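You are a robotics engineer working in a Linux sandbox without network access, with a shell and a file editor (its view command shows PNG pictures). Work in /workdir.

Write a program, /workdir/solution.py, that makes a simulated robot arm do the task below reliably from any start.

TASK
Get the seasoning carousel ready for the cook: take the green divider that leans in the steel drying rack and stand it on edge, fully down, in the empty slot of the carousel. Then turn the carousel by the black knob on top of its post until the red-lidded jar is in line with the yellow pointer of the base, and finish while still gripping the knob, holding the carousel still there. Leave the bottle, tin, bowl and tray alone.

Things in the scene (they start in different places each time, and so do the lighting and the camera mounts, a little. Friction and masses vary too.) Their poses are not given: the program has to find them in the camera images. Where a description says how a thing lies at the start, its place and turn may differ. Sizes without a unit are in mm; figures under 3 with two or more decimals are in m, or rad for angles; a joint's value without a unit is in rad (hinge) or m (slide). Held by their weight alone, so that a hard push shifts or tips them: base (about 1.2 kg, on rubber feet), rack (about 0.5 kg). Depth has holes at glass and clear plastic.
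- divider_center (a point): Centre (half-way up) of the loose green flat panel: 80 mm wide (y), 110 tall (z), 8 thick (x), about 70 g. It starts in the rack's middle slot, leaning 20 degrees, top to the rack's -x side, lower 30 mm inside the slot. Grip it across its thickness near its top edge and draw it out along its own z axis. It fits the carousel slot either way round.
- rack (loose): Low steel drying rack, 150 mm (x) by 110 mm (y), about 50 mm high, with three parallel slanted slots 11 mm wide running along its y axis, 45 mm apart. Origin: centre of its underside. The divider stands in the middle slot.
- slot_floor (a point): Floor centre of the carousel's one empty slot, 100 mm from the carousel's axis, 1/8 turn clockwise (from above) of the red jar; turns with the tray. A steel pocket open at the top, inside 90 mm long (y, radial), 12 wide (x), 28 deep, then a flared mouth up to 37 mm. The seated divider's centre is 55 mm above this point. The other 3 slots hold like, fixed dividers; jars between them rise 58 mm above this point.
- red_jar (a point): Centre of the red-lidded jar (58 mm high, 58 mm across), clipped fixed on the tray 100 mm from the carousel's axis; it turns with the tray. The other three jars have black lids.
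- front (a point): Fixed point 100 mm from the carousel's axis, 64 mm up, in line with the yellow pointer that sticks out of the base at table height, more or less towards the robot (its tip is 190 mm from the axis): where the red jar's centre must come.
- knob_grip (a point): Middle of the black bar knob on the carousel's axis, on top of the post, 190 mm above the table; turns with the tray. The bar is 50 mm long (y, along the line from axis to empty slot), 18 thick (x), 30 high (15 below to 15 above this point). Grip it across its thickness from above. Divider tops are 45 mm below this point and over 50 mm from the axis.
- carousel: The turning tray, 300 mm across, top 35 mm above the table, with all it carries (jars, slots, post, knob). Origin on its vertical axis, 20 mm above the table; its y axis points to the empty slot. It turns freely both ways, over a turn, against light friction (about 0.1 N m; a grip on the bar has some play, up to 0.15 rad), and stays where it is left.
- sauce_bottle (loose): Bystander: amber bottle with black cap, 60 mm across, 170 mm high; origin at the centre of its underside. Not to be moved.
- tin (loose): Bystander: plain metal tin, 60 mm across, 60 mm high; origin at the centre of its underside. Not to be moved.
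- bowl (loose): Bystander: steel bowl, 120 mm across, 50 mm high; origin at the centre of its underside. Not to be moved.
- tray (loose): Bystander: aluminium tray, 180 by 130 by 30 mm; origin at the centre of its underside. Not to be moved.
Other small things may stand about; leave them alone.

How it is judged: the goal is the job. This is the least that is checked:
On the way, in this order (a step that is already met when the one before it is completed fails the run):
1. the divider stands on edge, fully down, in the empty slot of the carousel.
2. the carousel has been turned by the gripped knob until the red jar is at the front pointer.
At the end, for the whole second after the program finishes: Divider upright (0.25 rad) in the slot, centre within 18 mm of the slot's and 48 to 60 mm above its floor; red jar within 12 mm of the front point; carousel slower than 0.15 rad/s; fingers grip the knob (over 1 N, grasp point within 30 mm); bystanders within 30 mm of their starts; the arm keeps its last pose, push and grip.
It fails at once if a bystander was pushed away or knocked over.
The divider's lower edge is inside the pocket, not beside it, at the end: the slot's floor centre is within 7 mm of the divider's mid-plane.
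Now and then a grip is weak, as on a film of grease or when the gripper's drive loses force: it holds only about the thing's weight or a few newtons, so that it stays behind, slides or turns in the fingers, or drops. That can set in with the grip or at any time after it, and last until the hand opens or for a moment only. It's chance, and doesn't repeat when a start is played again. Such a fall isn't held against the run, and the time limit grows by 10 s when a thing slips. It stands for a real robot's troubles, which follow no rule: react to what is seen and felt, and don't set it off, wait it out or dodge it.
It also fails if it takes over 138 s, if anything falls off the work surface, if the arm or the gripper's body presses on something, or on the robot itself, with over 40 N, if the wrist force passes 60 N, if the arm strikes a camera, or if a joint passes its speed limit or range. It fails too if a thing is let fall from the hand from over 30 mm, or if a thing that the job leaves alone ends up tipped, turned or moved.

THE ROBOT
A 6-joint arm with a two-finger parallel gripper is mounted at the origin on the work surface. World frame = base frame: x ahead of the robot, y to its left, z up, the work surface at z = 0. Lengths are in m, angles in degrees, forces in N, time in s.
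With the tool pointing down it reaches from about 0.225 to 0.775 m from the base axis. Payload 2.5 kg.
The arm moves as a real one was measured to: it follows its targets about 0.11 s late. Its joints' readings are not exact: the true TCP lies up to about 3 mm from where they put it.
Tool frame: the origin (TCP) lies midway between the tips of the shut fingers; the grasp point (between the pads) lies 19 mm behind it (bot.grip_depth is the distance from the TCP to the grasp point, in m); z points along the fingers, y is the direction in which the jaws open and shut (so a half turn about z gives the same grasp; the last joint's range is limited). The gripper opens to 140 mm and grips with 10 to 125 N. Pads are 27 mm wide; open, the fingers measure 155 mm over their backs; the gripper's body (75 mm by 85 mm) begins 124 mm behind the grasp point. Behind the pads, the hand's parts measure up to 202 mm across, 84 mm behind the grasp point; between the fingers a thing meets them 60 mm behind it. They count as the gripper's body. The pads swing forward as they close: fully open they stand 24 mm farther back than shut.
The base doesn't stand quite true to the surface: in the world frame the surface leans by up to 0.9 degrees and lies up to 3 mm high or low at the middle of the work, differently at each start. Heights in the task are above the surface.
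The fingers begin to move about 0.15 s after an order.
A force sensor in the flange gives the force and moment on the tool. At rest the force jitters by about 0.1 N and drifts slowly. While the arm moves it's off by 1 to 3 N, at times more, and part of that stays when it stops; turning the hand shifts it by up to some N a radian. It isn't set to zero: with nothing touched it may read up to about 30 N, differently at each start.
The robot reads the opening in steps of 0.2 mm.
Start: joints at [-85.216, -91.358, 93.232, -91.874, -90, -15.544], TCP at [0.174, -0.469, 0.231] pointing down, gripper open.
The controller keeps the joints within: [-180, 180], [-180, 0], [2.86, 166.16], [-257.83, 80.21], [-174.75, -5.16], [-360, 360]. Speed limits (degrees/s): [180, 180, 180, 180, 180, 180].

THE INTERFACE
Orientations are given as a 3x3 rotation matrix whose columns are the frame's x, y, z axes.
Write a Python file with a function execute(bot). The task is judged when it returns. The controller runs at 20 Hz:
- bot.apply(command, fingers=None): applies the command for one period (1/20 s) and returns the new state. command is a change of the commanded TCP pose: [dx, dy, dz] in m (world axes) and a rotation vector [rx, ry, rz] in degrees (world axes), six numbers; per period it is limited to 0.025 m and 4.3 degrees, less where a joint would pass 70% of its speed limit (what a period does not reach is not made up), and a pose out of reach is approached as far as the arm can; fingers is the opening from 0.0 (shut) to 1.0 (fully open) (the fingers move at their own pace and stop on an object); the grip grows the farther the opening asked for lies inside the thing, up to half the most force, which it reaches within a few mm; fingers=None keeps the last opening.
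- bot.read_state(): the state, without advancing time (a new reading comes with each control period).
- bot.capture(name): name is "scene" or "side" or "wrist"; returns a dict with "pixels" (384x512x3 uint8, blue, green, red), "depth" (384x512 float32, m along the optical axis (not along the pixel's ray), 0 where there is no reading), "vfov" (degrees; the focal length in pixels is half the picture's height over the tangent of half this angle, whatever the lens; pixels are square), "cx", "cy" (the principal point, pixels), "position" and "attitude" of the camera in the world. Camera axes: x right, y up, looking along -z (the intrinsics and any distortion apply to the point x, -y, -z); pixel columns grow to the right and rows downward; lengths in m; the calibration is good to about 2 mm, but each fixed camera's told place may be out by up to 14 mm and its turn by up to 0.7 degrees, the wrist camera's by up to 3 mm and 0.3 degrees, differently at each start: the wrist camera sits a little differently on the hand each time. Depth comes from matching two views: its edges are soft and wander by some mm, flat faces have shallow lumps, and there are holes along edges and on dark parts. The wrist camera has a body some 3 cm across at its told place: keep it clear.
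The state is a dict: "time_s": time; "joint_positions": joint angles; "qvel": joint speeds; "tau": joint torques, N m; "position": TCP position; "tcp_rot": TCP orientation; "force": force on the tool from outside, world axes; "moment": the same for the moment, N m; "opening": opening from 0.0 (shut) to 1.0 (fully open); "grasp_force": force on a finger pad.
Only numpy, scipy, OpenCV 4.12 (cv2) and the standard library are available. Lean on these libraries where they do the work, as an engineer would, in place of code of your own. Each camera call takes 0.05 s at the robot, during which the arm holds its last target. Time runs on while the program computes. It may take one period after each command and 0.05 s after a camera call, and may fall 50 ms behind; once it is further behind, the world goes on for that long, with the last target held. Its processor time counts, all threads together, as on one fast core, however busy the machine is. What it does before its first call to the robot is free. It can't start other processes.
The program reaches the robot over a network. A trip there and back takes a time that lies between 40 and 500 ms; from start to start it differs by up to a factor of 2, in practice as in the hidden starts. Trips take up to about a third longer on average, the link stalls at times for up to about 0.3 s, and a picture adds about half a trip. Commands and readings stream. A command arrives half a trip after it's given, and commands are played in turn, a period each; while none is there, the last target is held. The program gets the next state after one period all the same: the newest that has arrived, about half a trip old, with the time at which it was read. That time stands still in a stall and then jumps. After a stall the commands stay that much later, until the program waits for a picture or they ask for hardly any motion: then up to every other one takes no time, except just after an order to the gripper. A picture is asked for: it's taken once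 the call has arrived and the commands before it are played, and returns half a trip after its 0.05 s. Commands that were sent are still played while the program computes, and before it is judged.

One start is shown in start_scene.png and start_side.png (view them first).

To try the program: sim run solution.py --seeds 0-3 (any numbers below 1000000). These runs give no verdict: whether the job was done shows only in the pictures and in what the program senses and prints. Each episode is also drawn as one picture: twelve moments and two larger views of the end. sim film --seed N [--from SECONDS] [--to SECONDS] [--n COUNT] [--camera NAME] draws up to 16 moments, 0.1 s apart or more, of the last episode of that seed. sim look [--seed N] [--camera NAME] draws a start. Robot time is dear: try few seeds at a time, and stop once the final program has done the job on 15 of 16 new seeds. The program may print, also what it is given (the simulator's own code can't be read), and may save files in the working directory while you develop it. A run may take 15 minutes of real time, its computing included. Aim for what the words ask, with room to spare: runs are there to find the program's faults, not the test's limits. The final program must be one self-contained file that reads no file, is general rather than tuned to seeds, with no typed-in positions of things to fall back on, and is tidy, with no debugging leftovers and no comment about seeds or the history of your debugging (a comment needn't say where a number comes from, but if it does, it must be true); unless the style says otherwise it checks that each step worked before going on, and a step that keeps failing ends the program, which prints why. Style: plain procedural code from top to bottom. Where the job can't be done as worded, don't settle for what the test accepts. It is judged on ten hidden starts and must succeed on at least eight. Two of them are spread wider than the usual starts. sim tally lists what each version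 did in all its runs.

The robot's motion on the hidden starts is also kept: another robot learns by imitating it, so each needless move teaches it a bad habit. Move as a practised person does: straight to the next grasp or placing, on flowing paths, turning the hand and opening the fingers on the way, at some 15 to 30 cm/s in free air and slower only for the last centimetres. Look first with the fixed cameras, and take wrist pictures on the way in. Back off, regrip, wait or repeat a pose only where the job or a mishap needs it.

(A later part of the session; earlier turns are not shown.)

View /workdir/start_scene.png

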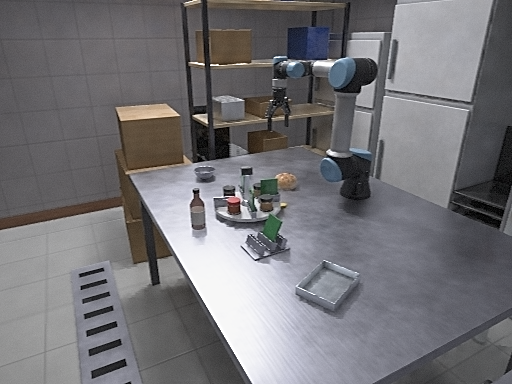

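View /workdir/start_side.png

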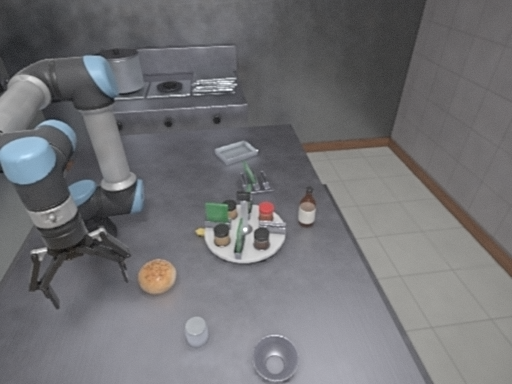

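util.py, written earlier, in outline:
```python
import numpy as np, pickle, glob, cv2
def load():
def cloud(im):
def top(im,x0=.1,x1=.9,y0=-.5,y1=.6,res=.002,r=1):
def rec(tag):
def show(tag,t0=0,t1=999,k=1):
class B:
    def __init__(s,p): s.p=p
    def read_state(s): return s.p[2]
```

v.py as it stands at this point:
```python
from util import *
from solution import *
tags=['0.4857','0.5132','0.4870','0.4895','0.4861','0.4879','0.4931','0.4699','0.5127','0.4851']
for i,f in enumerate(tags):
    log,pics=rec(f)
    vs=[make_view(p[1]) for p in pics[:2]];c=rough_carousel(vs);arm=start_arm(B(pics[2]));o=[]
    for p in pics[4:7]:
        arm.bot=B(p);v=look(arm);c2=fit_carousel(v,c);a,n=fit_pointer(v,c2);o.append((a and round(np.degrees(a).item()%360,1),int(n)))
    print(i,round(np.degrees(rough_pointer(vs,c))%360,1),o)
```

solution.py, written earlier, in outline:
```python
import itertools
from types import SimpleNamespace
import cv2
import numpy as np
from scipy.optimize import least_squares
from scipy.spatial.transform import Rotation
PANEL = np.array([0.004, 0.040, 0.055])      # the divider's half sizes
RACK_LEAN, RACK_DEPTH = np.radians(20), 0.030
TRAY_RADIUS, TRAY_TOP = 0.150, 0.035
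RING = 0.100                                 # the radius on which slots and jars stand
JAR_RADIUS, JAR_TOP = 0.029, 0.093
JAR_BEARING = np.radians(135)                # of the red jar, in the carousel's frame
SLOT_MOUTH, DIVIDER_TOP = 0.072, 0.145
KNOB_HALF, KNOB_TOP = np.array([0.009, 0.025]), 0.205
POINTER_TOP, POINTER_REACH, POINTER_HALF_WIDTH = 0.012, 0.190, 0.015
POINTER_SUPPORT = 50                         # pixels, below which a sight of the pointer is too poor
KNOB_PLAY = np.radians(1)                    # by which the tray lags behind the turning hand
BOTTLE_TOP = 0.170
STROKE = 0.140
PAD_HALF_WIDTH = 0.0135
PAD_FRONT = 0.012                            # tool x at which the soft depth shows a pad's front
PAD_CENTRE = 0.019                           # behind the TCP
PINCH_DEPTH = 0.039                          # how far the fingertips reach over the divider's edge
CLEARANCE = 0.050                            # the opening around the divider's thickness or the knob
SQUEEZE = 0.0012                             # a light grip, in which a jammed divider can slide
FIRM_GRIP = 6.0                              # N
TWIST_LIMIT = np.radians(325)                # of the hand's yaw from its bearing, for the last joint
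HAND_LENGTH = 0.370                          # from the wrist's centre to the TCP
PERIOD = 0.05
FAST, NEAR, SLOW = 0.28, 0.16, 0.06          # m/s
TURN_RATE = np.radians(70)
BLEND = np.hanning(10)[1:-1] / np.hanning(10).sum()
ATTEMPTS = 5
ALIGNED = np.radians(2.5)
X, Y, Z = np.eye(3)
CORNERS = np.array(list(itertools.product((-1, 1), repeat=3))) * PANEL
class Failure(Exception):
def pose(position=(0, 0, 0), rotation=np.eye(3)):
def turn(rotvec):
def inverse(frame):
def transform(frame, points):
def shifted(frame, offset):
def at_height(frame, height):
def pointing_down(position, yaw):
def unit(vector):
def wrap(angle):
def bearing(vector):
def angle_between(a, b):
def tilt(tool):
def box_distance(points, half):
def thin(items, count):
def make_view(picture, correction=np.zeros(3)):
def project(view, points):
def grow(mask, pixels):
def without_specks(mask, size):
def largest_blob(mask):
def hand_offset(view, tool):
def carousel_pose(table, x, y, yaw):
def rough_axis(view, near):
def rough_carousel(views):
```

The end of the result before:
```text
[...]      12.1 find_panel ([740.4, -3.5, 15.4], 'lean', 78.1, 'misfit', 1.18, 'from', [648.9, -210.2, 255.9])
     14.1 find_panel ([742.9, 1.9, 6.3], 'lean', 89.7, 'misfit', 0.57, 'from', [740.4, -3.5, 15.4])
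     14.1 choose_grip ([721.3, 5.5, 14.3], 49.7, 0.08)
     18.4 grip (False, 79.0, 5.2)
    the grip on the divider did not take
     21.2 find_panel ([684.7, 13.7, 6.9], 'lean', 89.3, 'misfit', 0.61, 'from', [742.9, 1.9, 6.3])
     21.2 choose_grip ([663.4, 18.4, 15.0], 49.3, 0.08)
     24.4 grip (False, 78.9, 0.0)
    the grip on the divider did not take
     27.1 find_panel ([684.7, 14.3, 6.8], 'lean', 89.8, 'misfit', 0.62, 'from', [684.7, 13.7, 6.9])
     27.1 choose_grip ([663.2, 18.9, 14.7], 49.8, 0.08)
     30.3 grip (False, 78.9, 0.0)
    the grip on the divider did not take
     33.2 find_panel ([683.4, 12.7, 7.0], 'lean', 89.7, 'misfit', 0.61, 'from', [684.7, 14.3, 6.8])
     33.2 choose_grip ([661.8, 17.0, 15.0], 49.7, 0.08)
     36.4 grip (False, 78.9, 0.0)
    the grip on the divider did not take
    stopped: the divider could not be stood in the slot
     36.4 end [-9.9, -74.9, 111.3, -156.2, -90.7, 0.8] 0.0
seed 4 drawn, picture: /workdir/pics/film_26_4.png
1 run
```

```bash
cd /workdir; python3 -c "
from util import *
show('0.4861',9.2,10.6);print();show('0.4861',15.6,19.2);print();show('0.4861',22.6,23.8)"; sim film --seed 4 --from 14 --to 24 --n 12 --camera wrist
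```

View /workdir/pics/film_26_4.png

```text
9.21 [  1.7 -13.8   0. ] -2.2 6.8 [606.3 135.2 214.4] 7.5 18.4 [-12.3   3.6  -4. ] 0.14
9.26 [  1.7 -13.8   0. ] -2.2 6.8 [607.2 128.3 225.8] 7.5 18.4 [-12.3   2.6  -5.3] 0.15
9.31 [  1.7 -13.8   0. ] -2.2 6.8 [608.1 120.6 235.8] 7.5 18.4 [-12.4   3.7  -4. ] 0.16
9.37 [  1.7 -13.8   0. ] -2.2 10.0 [609.5 110.  245. ] 7.5 18.4 [-12.2   4.1  -3.9] 0.17
9.42 [  1.7 -13.8   0. ] -2.2 10.0 [610.8  99.5 250.3] 7.5 18.4 [-12.8   4.5  -4.5] 0.18
9.45 [  1.7 -13.8   0. ] -2.2 10.0 [611.7  91.7 252.6] 7.5 18.4 [-11.8   3.6  -4.1] 0.16
9.50 [  1.7 -13.8   0. ] -2.2 10.0 [613.2  79.2 254.5] 7.5 18.4 [-12.5   3.6  -5.3] 0.16
9.55 [  1.7 -13.8   0. ] -2.2 10.0 [614.8  66.  255.4] 7.5 18.4 [-11.    4.1  -3.9] 0.15
9.59 [  1.7 -13.8   0. ] -2.2 10.0 [616.2  54.8 255.7] 7.5 18.4 [-13.    3.9  -4.1] 0.15
9.64 [  1.7 -13.8   0. ] -2.2 6.8 [617.9  41.1 255.8] 7.5 18.4 [-10.5   4.5  -4.2] 0.14
9.69 [  1.7 -13.8   0. ] -2.2 6.8 [619.6  27.4 255.9] 7.5 18.4 [-12.    3.7  -4.7] 0.15
9.75 [  1.7 -13.8   0. ] -2.2 6.8 [621.6  11.3 255.9] 7.5 18.4 [-11.4   4.6  -3.9] 0.15
9.80 [  1.7 -13.8   0. ] -2.2 6.8 [623.3  -2.4 255.9] 7.5 18.4 [-10.9   3.1  -3.9] 0.14
9.87 [  1.7 -13.8   0. ] -2.2 6.8 [625.6 -20.7 255.9] 7.5 18.3 [-12.1   4.   -4.3] 0.15
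9.92 [  1.7 -13.4   0. ] -2.2 6.8 [627.3 -34.5 256. ] 9.8 0.0 [-11.8   4.3  -3.4] 0.16
9.96 [  1.5 -12.1   0. ] -2.0 6.8 [628.7 -46.  256. ] 10.0 0.0 [-11.4   3.5  -3.9] 0.13
10.01 [ 1.2 -9.8  0. ] -1.6 6.8 [630.5 -59.7 256.1] 10.0 0.0 [-11.8   4.8  -3.5] 0.16
10.06 [ 0.9 -6.9  0. ] -1.1 6.8 [632.2 -73.5 256.1] 10.0 0.0 [-11.3   4.9  -4.2] 0.15
10.09 [ 0.5 -3.9  0. ] -0.6 6.8 [633.3 -82.6 256.1] 10.0 0.0 [-11.6   4.7  -4.3] 0.15
10.14 [ 0.2 -1.6  0. ] -0.3 6.8 [635.  -96.4 256.1] 10.0 0.0 [-10.6   6.1  -3. ] 0.15
10.20 [ 0.  -0.4  0. ] -0.1 6.8 [ 637.1 -112.5  256.1] 7.5 0.0 [-9.9  7.1 -3.1] 0.14

15.64 [-2.3 -0.1 -5.1] 2.5 104.0 [718.1  15.5 157.4] 103.9 0.0 [-11.   -1.   -3.7] 0.04
15.69 [-2.3 -0.1 -5.1] 2.5 104.0 [716.   15.4 152.6] 103.9 0.0 [-12.7  -0.5  -3.8] 0.04
15.73 [-2.3 -0.1 -5.1] 2.5 104.0 [714.1  15.3 148.4] 103.9 0.0 [-11.2  -1.7  -5.2] 0.04
15.78 [-2.3 -0.1 -5.1] 2.4 104.0 [711.9  15.2 143.3] 103.9 0.0 [-11.8  -2.   -4.2] 0.03
15.82 [-2.3 -0.1 -5.1] 2.4 104.0 [710.   15.2 139.1] 103.9 0.0 [-11.8  -1.7  -5.3] 0.02
15.84 [-2.3 -0.1 -5.1] 2.3 104.0 [709.2  15.1 137.4] 103.9 0.0 [-12.   -1.2  -5. ] 0.02
15.89 [-2.1 -0.1 -5.1] 2.2 104.0 [707.   15.  132.3] 103.9 0.0 [-11.   -2.   -4.7] 0.01
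15.94 [-1.5 -0.2 -5.1] 2.0 104.0 [704.7  15.  127.2] 103.9 0.0 [-11.   -1.7  -5. ] -0.01
15.95 [-0.3 -0.3 -5.1] 1.6 104.0 [704.3  14.9 126.4] 103.9 0.0 [-10.9  -2.2  -5.8] -0.0
16.00 [ 1.4 -0.5 -5.1] 1.2 104.0 [702.1  14.8 121.3] 103.9 0.0 [-10.8  -2.8  -4.5] -0.02
16.05 [ 3.1 -0.7 -5.1] 0.7 104.0 [699.8  14.8 116.2] 103.9 0.0 [-11.9  -2.2  -5.2] -0.03
16.17 [ 4.6 -0.9 -5.1] 0.3 104.0 [694.5  14.5 104.3] 103.9 0.0 [-10.9  -2.3  -4.5] -0.05
16.22 [ 5.5 -1.  -5.1] 0.1 104.0 [692.3  14.5  99.2] 103.9 0.0 [-10.2  -2.4  -4.9] -0.06
16.27 [ 5.8 -1.  -5. ] 0.0 104.0 [690.   14.3  94.2] 103.9 0.0 [-10.   -3.1  -4.5] -0.07
16.32 [ 5.5 -0.9 -4.7] 0.0 104.0 [687.4  14.3  88.3] 103.9 0.0 [-10.   -2.8  -4. ] -0.09
16.38 [ 4.9 -0.8 -4.2] 0.0 104.0 [685.1  14.2  83.2] 103.9 0.0 [-10.1  -2.6  -4.4] -0.09
16.43 [ 4.1 -0.7 -3.5] 0.0 104.0 [682.9  14.1  78.1] 103.9 0.0 [-9.7 -2.3 -3.5] -0.09
16.48 [ 3.2 -0.5 -2.8] 0.0 104.0 [680.5  14.   72.2] 103.9 0.0 [-10.4  -2.4  -2.4] -0.11
16.53 [ 2.4 -0.4 -2.1] 0.0 104.0 [678.9  13.8  67. ] 103.9 0.0 [-9.6 -3.  -4. ] -0.11
16.59 [ 1.7 -0.3 -1.5] 0.0 104.0 [678.2  13.5  61.1] 103.9 0.0 [-9.6 -4.2 -3.9] -0.12
16.64 [ 1.1 -0.2 -1. ] 0.0 104.0 [679.2  13.1  56. ] 103.9 0.0 [-9.6 -3.8 -3.9] -0.13
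16.69 [ 0.6 -0.1 -0.5] 0.0 104.0 [681.8  12.4  51. ] 103.9 0.0 [-10.   -2.8  -3. ] -0.13
16.74 [ 0.3 -0.  -0.2] 0.0 104.0 [685.7  11.6  45.9] 103.9 0.0 [-9.8 -2.5 -4. ] -0.13
16.79 [ 0.1 -0.  -0. ] 0.0 104.0 [690.7  10.8  40.9] 103.9 0.0 [-9.5 -2.9 -3.3] -0.14
16.82 [ 0.  0. -0.] -0.0 78.8 [694.2  10.2  37.7] 103.9 0.0 [-10.2  -2.4  -2.7] -0.14
16.88 [ 0.  0. -0.] -0.0 78.8 [699.6   9.2  32.9] 103.9 0.0 [-9.5 -2.8 -3.5] -0.15
16.93 [ 0.  0. -0.] -0.0 78.8 [704.6   8.3  28.6] 103.9 0.0 [-8.5 -2.4 -3.2] -0.13
16.98 [ 0.  0. -0.] -0.0 78.8 [709.6   7.4  24.2] 103.9 0.0 [-9.2 -2.8 -2.8] -0.13
17.03 [0. 0. 0.] 0.0 78.8 [713.1   6.8  21.1] 103.9 0.0 [-7.7 -2.4 -3.2] -0.13
17.07 [0. 0. 0.] 0.0 78.8 [715.1   6.5  19.4] 103.9 0.0 [-8.4 -2.  -3.1] -0.13
17.12 [0. 0. 0.] 0.0 78.8 [717.3   6.1  17.4] 103.9 0.0 [-9.8 -2.7 -3.2] -0.13
17.17 [0. 0. 0.] 0.0 78.8 [719.    5.9  16.1] 103.9 0.0 [-9.4 -2.8 -3. ] -0.14
17.25 [0. 0. 0.] 0.0 78.8 [720.5   5.6  14.8] 103.9 0.0 [-8.4 -3.4 -3.5] -0.13
17.30 [0. 0. 0.] 0.0 78.8 [720.9   5.5  14.4] 103.9 0.0 [-9.  -2.6 -3.4] -0.13
17.34 [0. 0. 0.] 0.0 78.8 [721.1   5.5  14.3] 103.9 0.0 [-9.2 -2.5 -3.3] -0.13
17.39 [0. 0. 0.] 0.0 78.8 [721.2   5.5  14.3] 96.1 0.0 [-8.7 -2.3 -3.2] -0.13
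17.43 [0. 0. 0.] 0.0 78.8 [721.2   5.5  14.2] 88.0 0.0 [-8.9 -2.5 -3.5] -0.13
17.48 [0. 0. 0.] 0.0 78.8 [721.2   5.5  14.3] 79.3 3.4 [-10.   -2.3  -2.4] -0.17
17.52 [0. 0. 0.] 0.0 78.8 [721.3   5.5  14.3] 79.0 5.2 [-9.7 -2.2 -2.5] -0.14
17.60 [0. 0. 0.] 0.0 78.8 [721.3   5.5  14.3] 79.0 5.2 [-9.4 -2.7 -2.3] -0.15
17.65 [0. 0. 0.] 0.0 78.8 [721.3   5.5  14.3] 79.0 5.2 [-9.7 -2.2 -2.5] -0.15
17.70 [0. 0. 0.] 0.0 78.8 [721.3   5.5  14.3] 79.0 5.2 [-9.7 -2.2 -2.5] -0.15
17.75 [0. 0. 0.] 0.0 78.8 [721.3   5.5  14.3] 79.0 5.2 [-9.8 -2.6 -2.2] -0.15
17.79 [0. 0. 0.] 0.0 78.8 [721.3   5.5  14.3] 79.0 5.2 [-9.6 -2.2 -2.5] -0.15
17.82 [0. 0. 0.] 0.0 78.8 [721.3   5.5  14.3] 79.0 5.2 [-9.5 -2.3 -2.4] -0.15
17.87 [0. 0. 0.] 0.0 78.8 [721.3   5.5  14.3] 79.0 5.2 [-9.7 -2.2 -2.4] -0.14
17.95 [0. 0. 0.] 0.0 78.8 [721.3   5.5  14.3] 79.0 5.2 [-9.7 -2.4 -2.2] -0.15
18.00 [0. 0. 0.] 0.0 78.8 [721.3   5.5  14.3] 79.0 5.2 [-9.8 -2.2 -2.3] -0.14
18.03 [0. 0. 0.] 0.0 78.8 [721.3   5.5  14.3] 79.0 5.2 [-9.6 -1.9 -2.4] -0.14
18.07 [0. 0. 0.] 0.0 78.8 [721.3   5.5  14.3] 79.0 5.2 [-9.5 -2.2 -2.3] -0.14
18.12 [0. 0. 0.] 0.0 78.8 [721.3   5.5  14.3] 79.0 5.2 [-9.6 -2.3 -2.5] -0.14
18.16 [0. 0. 0.] 0.0 78.8 [721.3   5.5  14.3] 79.0 5.2 [-9.7 -2.1 -2.8] -0.14
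18.16 [0. 0. 0.] 0.0 78.8 [721.3   5.5  14.3] 79.0 5.2 [-9.7 -2.1 -2.8] -0.14
18.21 [0. 0. 0.] 0.0 78.8 [721.3   5.5  14.3] 79.0 5.2 [-9.7 -2.4 -2.1] -0.14
18.26 [0. 0. 0.] 0.0 78.8 [721.3   5.5  14.3] 79.0 5.2 [-9.4 -2.3 -2.2] -0.14
18.40 [0. 0. 0.] 0.0 78.8 [721.3   5.5  14.3] 79.0 5.2 [-9.6 -2.3 -2.3] -0.14
18.45 [-0.2  0.   0.1] 0.0 79.0 [721.3   5.5  14.3] 79.0 5.2 [-10.1  -2.1  -2.4] -0.13
18.50 [-0.7  0.1  0.6] 0.0 79.0 [721.3   5.5  14.3] 79.0 5.2 [-9.8 -2.3 -2.3] -0.14
18.52 [-1.7  0.3  1.4] 0.0 79.0 [721.3   5.5  14.4] 79.0 5.2 [-9.8 -2.7 -2.5] -0.13
18.57 [-2.9  0.5  2.5] 0.0 79.0 [721.3   5.5  14.3] 79.0 5.2 [-9.7 -2.4 -2.5] -0.14
18.62 [-4.2  0.7  3.6] 0.0 79.0 [721.3   5.5  14.3] 79.0 5.2 [-9.5 -2.4 -2.6] -0.13
18.68 [-5.2  0.9  4.5] -0.0 79.0 [721.3   5.5  14.3] 79.0 5.2 [-9.6 -2.4 -2.2] -0.13
18.73 [-5.6  1.   5.1] -0.0 79.0 [721.3   5.5  14.3] 79.0 5.2 [-9.4 -2.3 -2.3] -0.13
18.79 [-5.4  0.9  5.7] -0.0 79.0 [721.3   5.5  14.3] 79.0 5.2 [-9.8 -2.  -2.3] -0.13
18.84 [-4.6  0.8  6.9] -0.0 79.0 [721.3   5.5  14.3] 79.0 5.2 [-9.6 -2.2 -2.3] -0.12
18.89 [-3.4  0.6  8.6] 0.0 79.0 [721.2   5.5  14.4] 79.0 5.2 [-8.8 -2.7 -2.7] -0.13
18.94 [-2.2  0.4 10.5] 0.0 79.0 [720.9   5.6  14.5] 79.0 5.1 [-8.3 -3.1 -3.7] -0.12
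18.99 [-1.1  0.2 12.1] 0.0 79.0 [720.    5.7  15. ] 79.0 4.6 [-8.1 -3.  -3.8] -0.13
19.02 [-0.4  0.1 13.1] 0.0 79.0 [719.3   5.8  15.6] 79.0 4.6 [-8.  -3.  -4.5] -0.14
19.05 [-0.1  0.  13.6] 0.0 79.0 [718.    5.9  16.7] 79.0 4.6 [-7.9 -3.1 -4.5] -0.13
19.10 [ 0.   0.  13.7] 0.0 79.0 [715.1   6.5  19.2] 79.0 4.7 [-7.6 -3.  -4.7] -0.13
19.18 [ 0.   0.  13.7] 0.0 79.0 [708.    7.7  25.4] 79.0 4.7 [-8.5 -2.1 -4.7] -0.12

22.64 [ 1.7 -0.4 -1.5] 0.0 104.0 [641.9  23.6  86.9] 103.9 0.0 [-10.3  -1.6  -4. ] -0.11
22.69 [ 1.1 -0.2 -1. ] 0.0 104.0 [641.6  23.6  78.8] 103.9 0.0 [-10.3  -2.5  -4.7] -0.11
22.74 [ 0.6 -0.1 -0.6] 0.0 104.0 [643.6  23.1  72. ] 103.9 0.0 [-11.1  -2.2  -3.9] -0.13
22.79 [ 0.3 -0.1 -0.2] 0.0 104.0 [647.5  22.1  66.2] 103.9 0.0 [-10.2  -1.7  -3.4] -0.11
22.84 [ 0.1 -0.  -0.1] 0.0 104.0 [652.3  21.1  60.9] 103.9 0.0 [-9.7 -2.5 -3.8] -0.13
22.89 [ 0.  0. -0.] 0.0 78.8 [657.5  19.9  56.1] 103.9 0.0 [-8.6 -3.  -2.9] -0.12
22.94 [ 0.  0. -0.] 0.0 78.8 [662.3  18.8  51.7] 103.9 0.0 [-8.5 -3.4 -3.7] -0.13
23.00 [-0.  0. -0.] 0.0 78.8 [667.3  17.6  47.3] 103.9 0.0 [-8.8 -2.2 -3.1] -0.12
23.05 [ 0.  0. -0.] 0.0 78.8 [670.7  16.9  44.2] 103.9 0.0 [-8.7 -2.6 -2.4] -0.12
23.10 [0. 0. 0.] 0.0 78.8 [673.4  16.3  41.8] 103.9 0.0 [-8.6 -2.4 -3.2] -0.13
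23.15 [0. 0. 0.] 0.0 78.8 [675.4  15.8  40. ] 103.9 0.0 [-9.4 -2.8 -2.9] -0.13
23.21 [0. 0. 0.] 0.0 78.8 [677.   15.5  38.7] 103.9 0.0 [-9.  -2.4 -2.6] -0.12
23.26 [0. 0. 0.] 0.0 78.8 [677.8  15.3  38. ] 103.9 0.0 [-9.3 -3.  -2.3] -0.13
23.31 [0. 0. 0.] 0.0 78.8 [678.3  15.2  37.6] 103.9 0.0 [-9.4 -2.5 -2.6] -0.13
23.33 [0. 0. 0.] 0.0 78.8 [678.4  15.2  37.5] 103.9 0.0 [-9.1 -2.9 -2.5] -0.14
23.38 [0. 0. 0.] 0.0 78.8 [678.5  15.1  37.4] 101.6 0.0 [-9.5 -3.1 -2.9] -0.13
23.43 [0. 0. 0.] 0.0 78.8 [678.6  15.1  37.4] 90.0 0.0 [-9.5 -2.9 -2.7] -0.13
23.48 [0. 0. 0.] 0.0 78.8 [678.6  15.1  37.4] 80.3 0.0 [-9.6 -3.  -2.4] -0.13
23.52 [0. 0. 0.] 0.0 78.8 [678.6  15.1  37.4] 78.8 0.0 [-9.5 -2.8 -2.4] -0.13
23.59 [0. 0. 0.] 0.0 78.8 [678.6  15.1  37.4] 78.8 0.0 [-9.4 -2.8 -2.4] -0.13
23.64 [0. 0. 0.] 0.0 78.8 [678.6  15.1  37.4] 78.8 0.0 [-9.4 -2.9 -2.8] -0.13
23.70 [0. 0. 0.] 0.0 78.8 [678.6  15.1  37.4] 78.8 0.0 [-9.4 -2.6 -2.6] -0.13
23.75 [0. 0. 0.] 0.0 78.8 [678.6  15.1  37.4] 78.8 0.0 [-9.5 -2.8 -2.8] -0.14
picture: /workdir/pics/part_0_4.png
```

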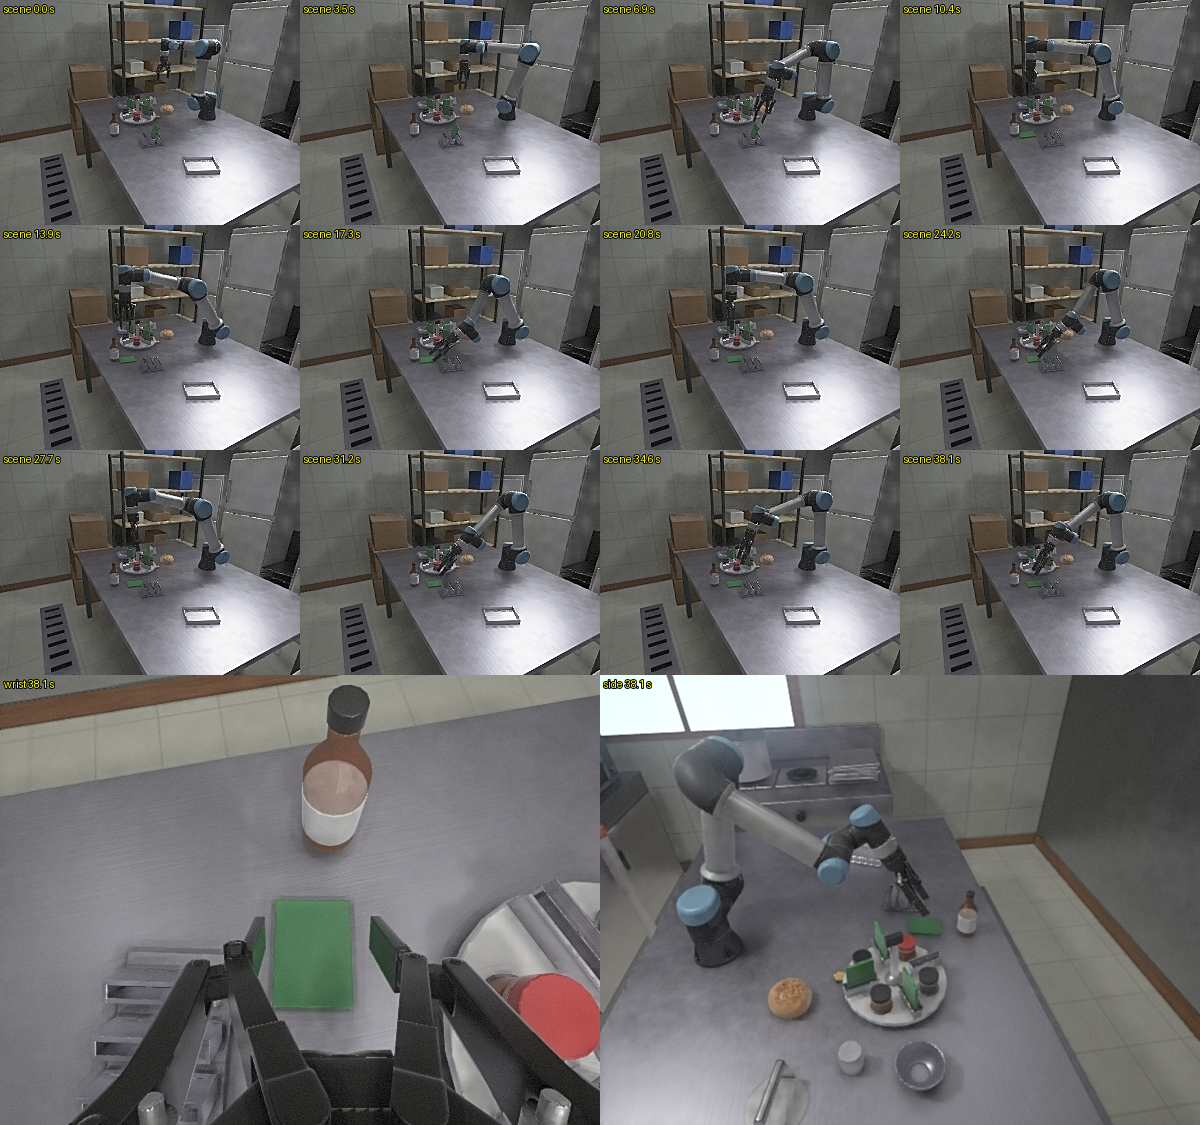

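```bash
cd /workdir; cat > v.py <<'E'
from util import *
from solution import *
def joints(tool,L):
    approach=tool[:3,2];wrist=tool[:3,3]-L*approach
    base=bearing(wrist)-np.arcsin(min(1,.1333/np.hypot(*wrist[:2])))
    out=np.array([np.cos(base),np.sin(base),0]);across=np.cross(Z,out);link=unit(np.cross(approach,across))
    e=wrist-.0997*link-Z*.1625;x,h=e@out,e[2]
    el=np.arccos(np.clip((x*x+h*h-.425**2-.3922**2)/(2*.425*.3922),-1,1))
    sh=-np.arctan2(h,x)-np.arctan2(.3922*np.sin(el),.425+.3922*np.cos(el))
    return np.array([base,sh,el,-np.pi/2-np.arctan2(link[2],link@out)-sh-el,-np.arccos(approach@across),np.arctan2(link@tool[:3,1],link@tool[:3,0])])
S=[s for f in('0.4861','0.4857','0.4699') for _,_,s in rec(f)[0][::15]]
res=lambda L:np.array([wrap(joints(pose(s['position'],s['tcp_rot']),L[0])-np.radians(s['joint_positions'])) for s in S])
f=least_squares(lambda L:res(L)[:,:4].ravel(),[.37]);print(f.x,np.degrees(abs(res(f.x)).max(0)))
for s in S[::12]:print(s['joint_positions'].round(1),np.degrees(joints(pose(s['position'],s['tcp_rot']),f.x[0])).round(1))
for _,_,s in rec('0.4861')[0]:
    if abs(s['qvel']).max()>100:print(s['time_s'],s['qvel'].round(),s['joint_positions'].round(),s['position'].round(3))
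for f in sorted(glob.glob('data/r_*')):
    log,pics=rec(f[7:13]);arm=start_arm(B(pics[2]));arm.bot=B(pics[2]);v=look(arm);P=transform(inverse(v.tool),v.points[v.depth>0])
    o=[]
    for box in(((-.01,.01),(-.03,.03),(-.16,-.13)),((.02,.04),(-.02,.02),(-.17,-.13)),((-.008,.008),(.078,.09),(-.12,-.08)),((-.008,.008),(-.09,-.078),(-.12,-.08))):
        k=np.all([(P[:,i]>a)&(P[:,i]<b) for i,(a,b) in enumerate(box)],0);o+=[k.sum(),np.median(P[k,2])*1e3 if k.any() else 0]
    print(f[7:13],np.round(o,1),(arm.camera_correction*1e3).round(1))
a=cv2.applyColorMap(np.clip((transform(inverse(v.tool),v.points)[...,2]+.18)/.16*255,0,255).astype(np.uint8),cv2.COLORMAP_TURBO);a[v.depth==0]=0
cv2.imwrite('pics/a.png',cv2.resize(np.hstack([a,pics[2][1]['pixels']]),None,fx=1.7,fy=1.7))
E
python3 v.py
```

View /workdir/pics/a.png

```text
[0.34328668] [  0.14828585   0.09715659   0.13627152   0.15447797   0.07589751 178.53228568]
[-85.2 -91.4  93.2 -91.9 -90.  -15.5] [-85.1 -91.3  93.2 -91.9 -90.   15.5]
[-22.6 -60.6  53.2 -82.6 -90.  131.4] [ -22.6  -60.6   53.2  -82.6  -90.  -131.5]
[  -8.9  -68.   127.  -191.9  -92.4    2.1] [  -8.8  -68.   126.9 -191.8  -92.5   -2.2]
[-10.2 -62.9  54.  -78.3 -89.7   1.1] [-10.2 -62.9  54.  -78.3 -89.7  -1.2]
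[   5.5  -91.9  114.7 -129.4  -77.9   57.1] [   5.6  -91.8  114.6 -129.4  -77.9  -57.2]
[ -61.9 -103.1  102.7  -89.6  -90.    26.1] [ -61.8 -103.1  102.7  -89.6  -90.   -26.2]
[ -2.9 -76.6  83.8 -97.7 -89.2  88.5] [ -2.8 -76.5  83.8 -97.7 -89.2 -88.5]
6.6583 [   1.  -29.   88. -106.  -15.  -20.] [   7.  -79.   86. -105.  -92.  114.] [0.596 0.194 0.204]
20.0917 [  1.  -5. -55. 104.  -1.  -0.] [ -11.  -87.  118. -166.  -89.   -1.] [0.687 0.011 0.219]
20.1333 [  1.   3. -63. 113.  -1.  -0.] [ -11.  -87.  115. -161.  -89.   -1.] [0.689 0.011 0.223]
20.1833 [  1.  12. -71. 120.  -1.  -0.] [ -11.  -87.  112. -155.  -89.   -1.] [0.691 0.011 0.226]
20.2333 [  1.  19. -77. 123.  -1.  -0.] [ -11.  -86.  108. -149.  -89.   -1.] [0.694 0.01  0.228]
20.2833 [  1.  26. -82. 123.  -1.  -0.] [ -11.  -85.  104. -143.  -89.   -1.] [0.696 0.01  0.229]
20.3333 [  1.  32. -86. 122.  -1.   0.] [ -11.  -84.  100. -137.  -90.   -1.] [0.699 0.009 0.23 ]
20.4 [  1.  39. -92. 121.  -1.   0.] [ -10.  -81.   94. -129.  -90.   -1.] [0.702 0.009 0.232]
20.45 [  1.  44. -96. 120.  -1.   0.] [ -10.  -79.   89. -123.  -90.   -1.] [0.704 0.008 0.233]
21.8917 [  1. -48. 103. -95.  -2.   4.] [-10. -64.  61. -91. -90.  -1.] [0.712 0.007 0.227]
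21.9417 [   2.  -53.  116. -110.   -2.    4.] [-10. -67.  67. -96. -90.  -0.] [0.708 0.008 0.219]
22.0 [   2.  -52.  120. -120.   -2.    5.] [ -10.  -70.   74. -103.  -90.   -0.] [0.702 0.01  0.208]
22.05 [   2.  -49.  118. -123.   -3.    5.] [ -10.  -72.   80. -109.  -91.    0.] [0.697 0.011 0.198]
22.1 [   2.  -44.  114. -125.   -3.    5.] [ -10.  -75.   86. -115.  -91.    0.] [0.691 0.012 0.188]
22.15 [   2.  -39.  109. -125.   -3.    5.] [ -10.  -77.   91. -122.  -91.    0.] [0.685 0.014 0.177]
22.2 [   2.  -33.  103. -126.   -3.    5.] [ -10.  -78.   97. -128.  -91.    1.] [0.68  0.015 0.167]
22.25 [   2.  -26.   98. -126.   -3.    5.] [  -9.  -80.  102. -134.  -91.    1.] [0.674 0.016 0.156]
22.3 [   2.  -20.   92. -126.   -4.    4.] [  -9.  -81.  106. -140.  -91.    1.] [0.669 0.017 0.146]
22.35 [   3.  -13.   86. -126.   -4.    4.] [  -9.  -82.  111. -147.  -92.    1.] [0.663 0.019 0.136]
22.4917 [   2.    5.   62. -111.   -3.    3.] [  -9.  -82.  120. -161.  -92.    2.] [0.651 0.021 0.114]
22.5417 [   2.   13.   62. -119.   -4.    3.] [  -9.  -82.  123. -167.  -92.    2.] [0.648 0.022 0.105]
22.5917 [   2.   22.   53. -116.   -3.    3.] [  -9.  -81.  126. -173.  -92.    2.] [0.644 0.023 0.096]
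26.1917 [ -3.  22. -75. 112.   5.  -0.] [  -9.  -92.  109. -142.  -92.    2.] [0.648 0.022 0.247]
26.2417 [ -3.  31. -82. 116.   5.  -0.] [  -9.  -91.  105. -136.  -92.    2.] [0.651 0.022 0.25 ]
26.3083 [ -3.  39. -88. 117.   5.  -1.] [  -9.  -88.  100. -128.  -91.    2.] [0.654 0.021 0.252]
26.3583 [ -3.  44. -92. 117.   5.  -1.] [  -9.  -86.   95. -123.  -91.    2.] [0.656 0.02  0.253]
26.4083 [ -3.  48. -95. 117.   4.  -1.] [ -10.  -84.   90. -117.  -91.    2.] [0.659 0.02  0.254]
26.4583 [ -2.  53. -99. 116.   4.  -1.] [ -10.  -82.   86. -111.  -91.    2.] [0.661 0.019 0.255]
27.85 [   1.  -51.  109. -101.   -2.    1.] [-10. -65.  59. -82. -90.   2.] [0.673 0.016 0.245]
28.05 [   1.  -45.  107. -114.   -2.    1.] [-10. -73.  76. -99. -90.   2.] [0.666 0.018 0.217]
28.1 [   2.  -44.  108. -120.   -2.    0.] [ -10.  -75.   81. -105.  -90.    2.] [0.664 0.018 0.207]
28.1167 [   2.  -43.  108. -122.   -3.    1.] [ -10.  -76.   83. -107.  -90.    2.] [0.663 0.019 0.203]
28.1667 [   2.  -38.  105. -124.   -3.    0.] [ -10.  -78.   88. -113.  -90.    2.] [0.661 0.019 0.193]
28.2167 [   2.  -33.  101. -125.   -3.    0.] [ -10.  -80.   94. -119.  -91.    2.] [0.658 0.02  0.182]
28.2333 [   2.  -31.   99. -125.   -3.    0.] [ -10.  -80.   95. -122.  -91.    2.] [0.657 0.02  0.178]
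28.2833 [   2.  -25.   94. -126.   -3.    0.] [ -10.  -82.  100. -128.  -91.    2.] [0.655 0.021 0.168]
28.3167 [   2.  -21.   91. -126.   -3.    0.] [ -10.  -82.  103. -132.  -91.    2.] [0.653 0.021 0.16 ]
28.425 [   2.   -5.   78. -126.   -3.    0.] [  -9.  -84.  112. -146.  -91.    2.] [0.649 0.022 0.138]
28.4667 [   2.    2.   72. -125.   -3.   -0.] [  -9.  -84.  115. -151.  -91.    2.] [0.647 0.022 0.129]
28.4667 [   2.    2.   72. -125.   -3.   -0.] [  -9.  -84.  115. -151.  -91.    2.] [0.647 0.022 0.129]
28.5 [   2.    8.   64. -120.   -3.   -0.] [  -9.  -84.  118. -155.  -91.    2.] [0.646 0.023 0.122]
28.55 [   1.   17.   48. -102.   -2.   -0.] [  -9.  -83.  121. -161.  -92.    2.] [0.646 0.023 0.112]
32.15 [ -2.  31. -76. 100.   3.  -0.] [  -9.  -90.  100. -129.  -91.    2.] [0.655 0.021 0.27 ]
32.1917 [ -2.  38. -83. 107.   4.  -1.] [  -9.  -88.   96. -125.  -91.    2.] [0.657 0.021 0.272]
32.2417 [ -2.  44. -90. 111.   4.  -1.] [  -9.  -86.   92. -119.  -91.    2.] [0.659 0.02  0.274]
32.3417 [ -2.  53. -99. 114.   3.  -1.] [ -10.  -82.   83. -108.  -91.    2.] [0.664 0.019 0.277]
32.3917 [  -2.   58. -104.  115.    3.   -1.] [ -10.  -79.   78. -103.  -90.    2.] [0.666 0.018 0.278]
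34.0667 [   1.  -60.  125. -113.   -1.   -0.] [-10. -63.  54. -78. -90.   1.] [0.678 0.015 0.254]
34.15 [   1.  -57.  124. -120.   -2.   -0.] [-10. -68.  64. -88. -90.   1.] [0.674 0.016 0.238]
34.4 [   1.  -37.   94. -105.   -1.   -0.] [ -10.  -75.   81. -105.  -90.    1.] [0.668 0.017 0.211]
34.45 [   1.  -38.  101. -116.   -2.   -0.] [ -10.  -77.   86. -110.  -90.    1.] [0.665 0.017 0.201]
34.4833 [   1.  -36.  102. -120.   -2.   -0.] [ -10.  -78.   89. -114.  -90.    1.] [0.664 0.018 0.193]
34.5 [   1.  -35.  101. -122.   -2.   -0.] [ -10.  -79.   91. -116.  -90.    1.] [0.663 0.018 0.19 ]
34.55 [   1.  -30.   98. -124.   -2.   -0.] [ -10.  -80.   96. -123.  -90.    1.] [0.66  0.018 0.179]
34.6 [   1.  -23.   92. -125.   -2.   -0.] [ -10.  -82.  100. -129.  -90.    1.] [0.658 0.019 0.168]
34.6083 [   1.  -22.   91. -125.   -2.   -0.] [ -10.  -82.  101. -130.  -90.    1.] [0.658 0.019 0.167]
34.65 [   1.  -14.   83. -120.   -2.   -0.] [ -10.  -83.  105. -135.  -91.    1.] [0.656 0.019 0.158]
34.7 [   1.   -4.   65. -104.   -2.   -0.] [ -10.  -83.  109. -141.  -91.    1.] [0.655 0.019 0.147]
0.4699 [1308.  -150.7    5.  -167.2  738.  -106.   606.  -105.3] [ 1.8 -0.2 -0. ]
0.4851 [2476.  -152.9    0.     0.   835.  -106.   517.  -105. ] [-0.4 -0.5 -0.1]
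0.4857 [1864.  -152.4    1.  -169.2  795.  -105.6  597.  -105.8] [0.3 1.1 0.3]
0.4861 [2419.  -151.     0.     0.   825.  -103.1  518.  -102.8] [ 1.1 -1.5 -0.4]
0.4870 [1890.  -151.3    1.  -168.8  788.  -105.6  551.  -104.5] [0.7 1.6 0.4]
0.4879 [1952.  -151.     0.     0.   787.  -104.5  596.  -103.8] [ 0.4 -2.7 -0.7]
0.4895 [1460.  -151.5    1.  -169.4  784.  -106.1  602.  -105.8] [ 0.9 -0.2 -0.1]
0.4931 [1403.  -152.     1.  -169.6  693.  -106.8  642.  -106.8] [0.3 0.2 0. ]
0.5127 [1876.  -151.8    1.  -167.5  798.  -106.1  583.  -105.4] [2.  0.3 0.1]
0.5132 [1985.  -152.     1.  -169.7  657.  -105.7  518.  -105.4] [3.1 0.5 0.1]
```

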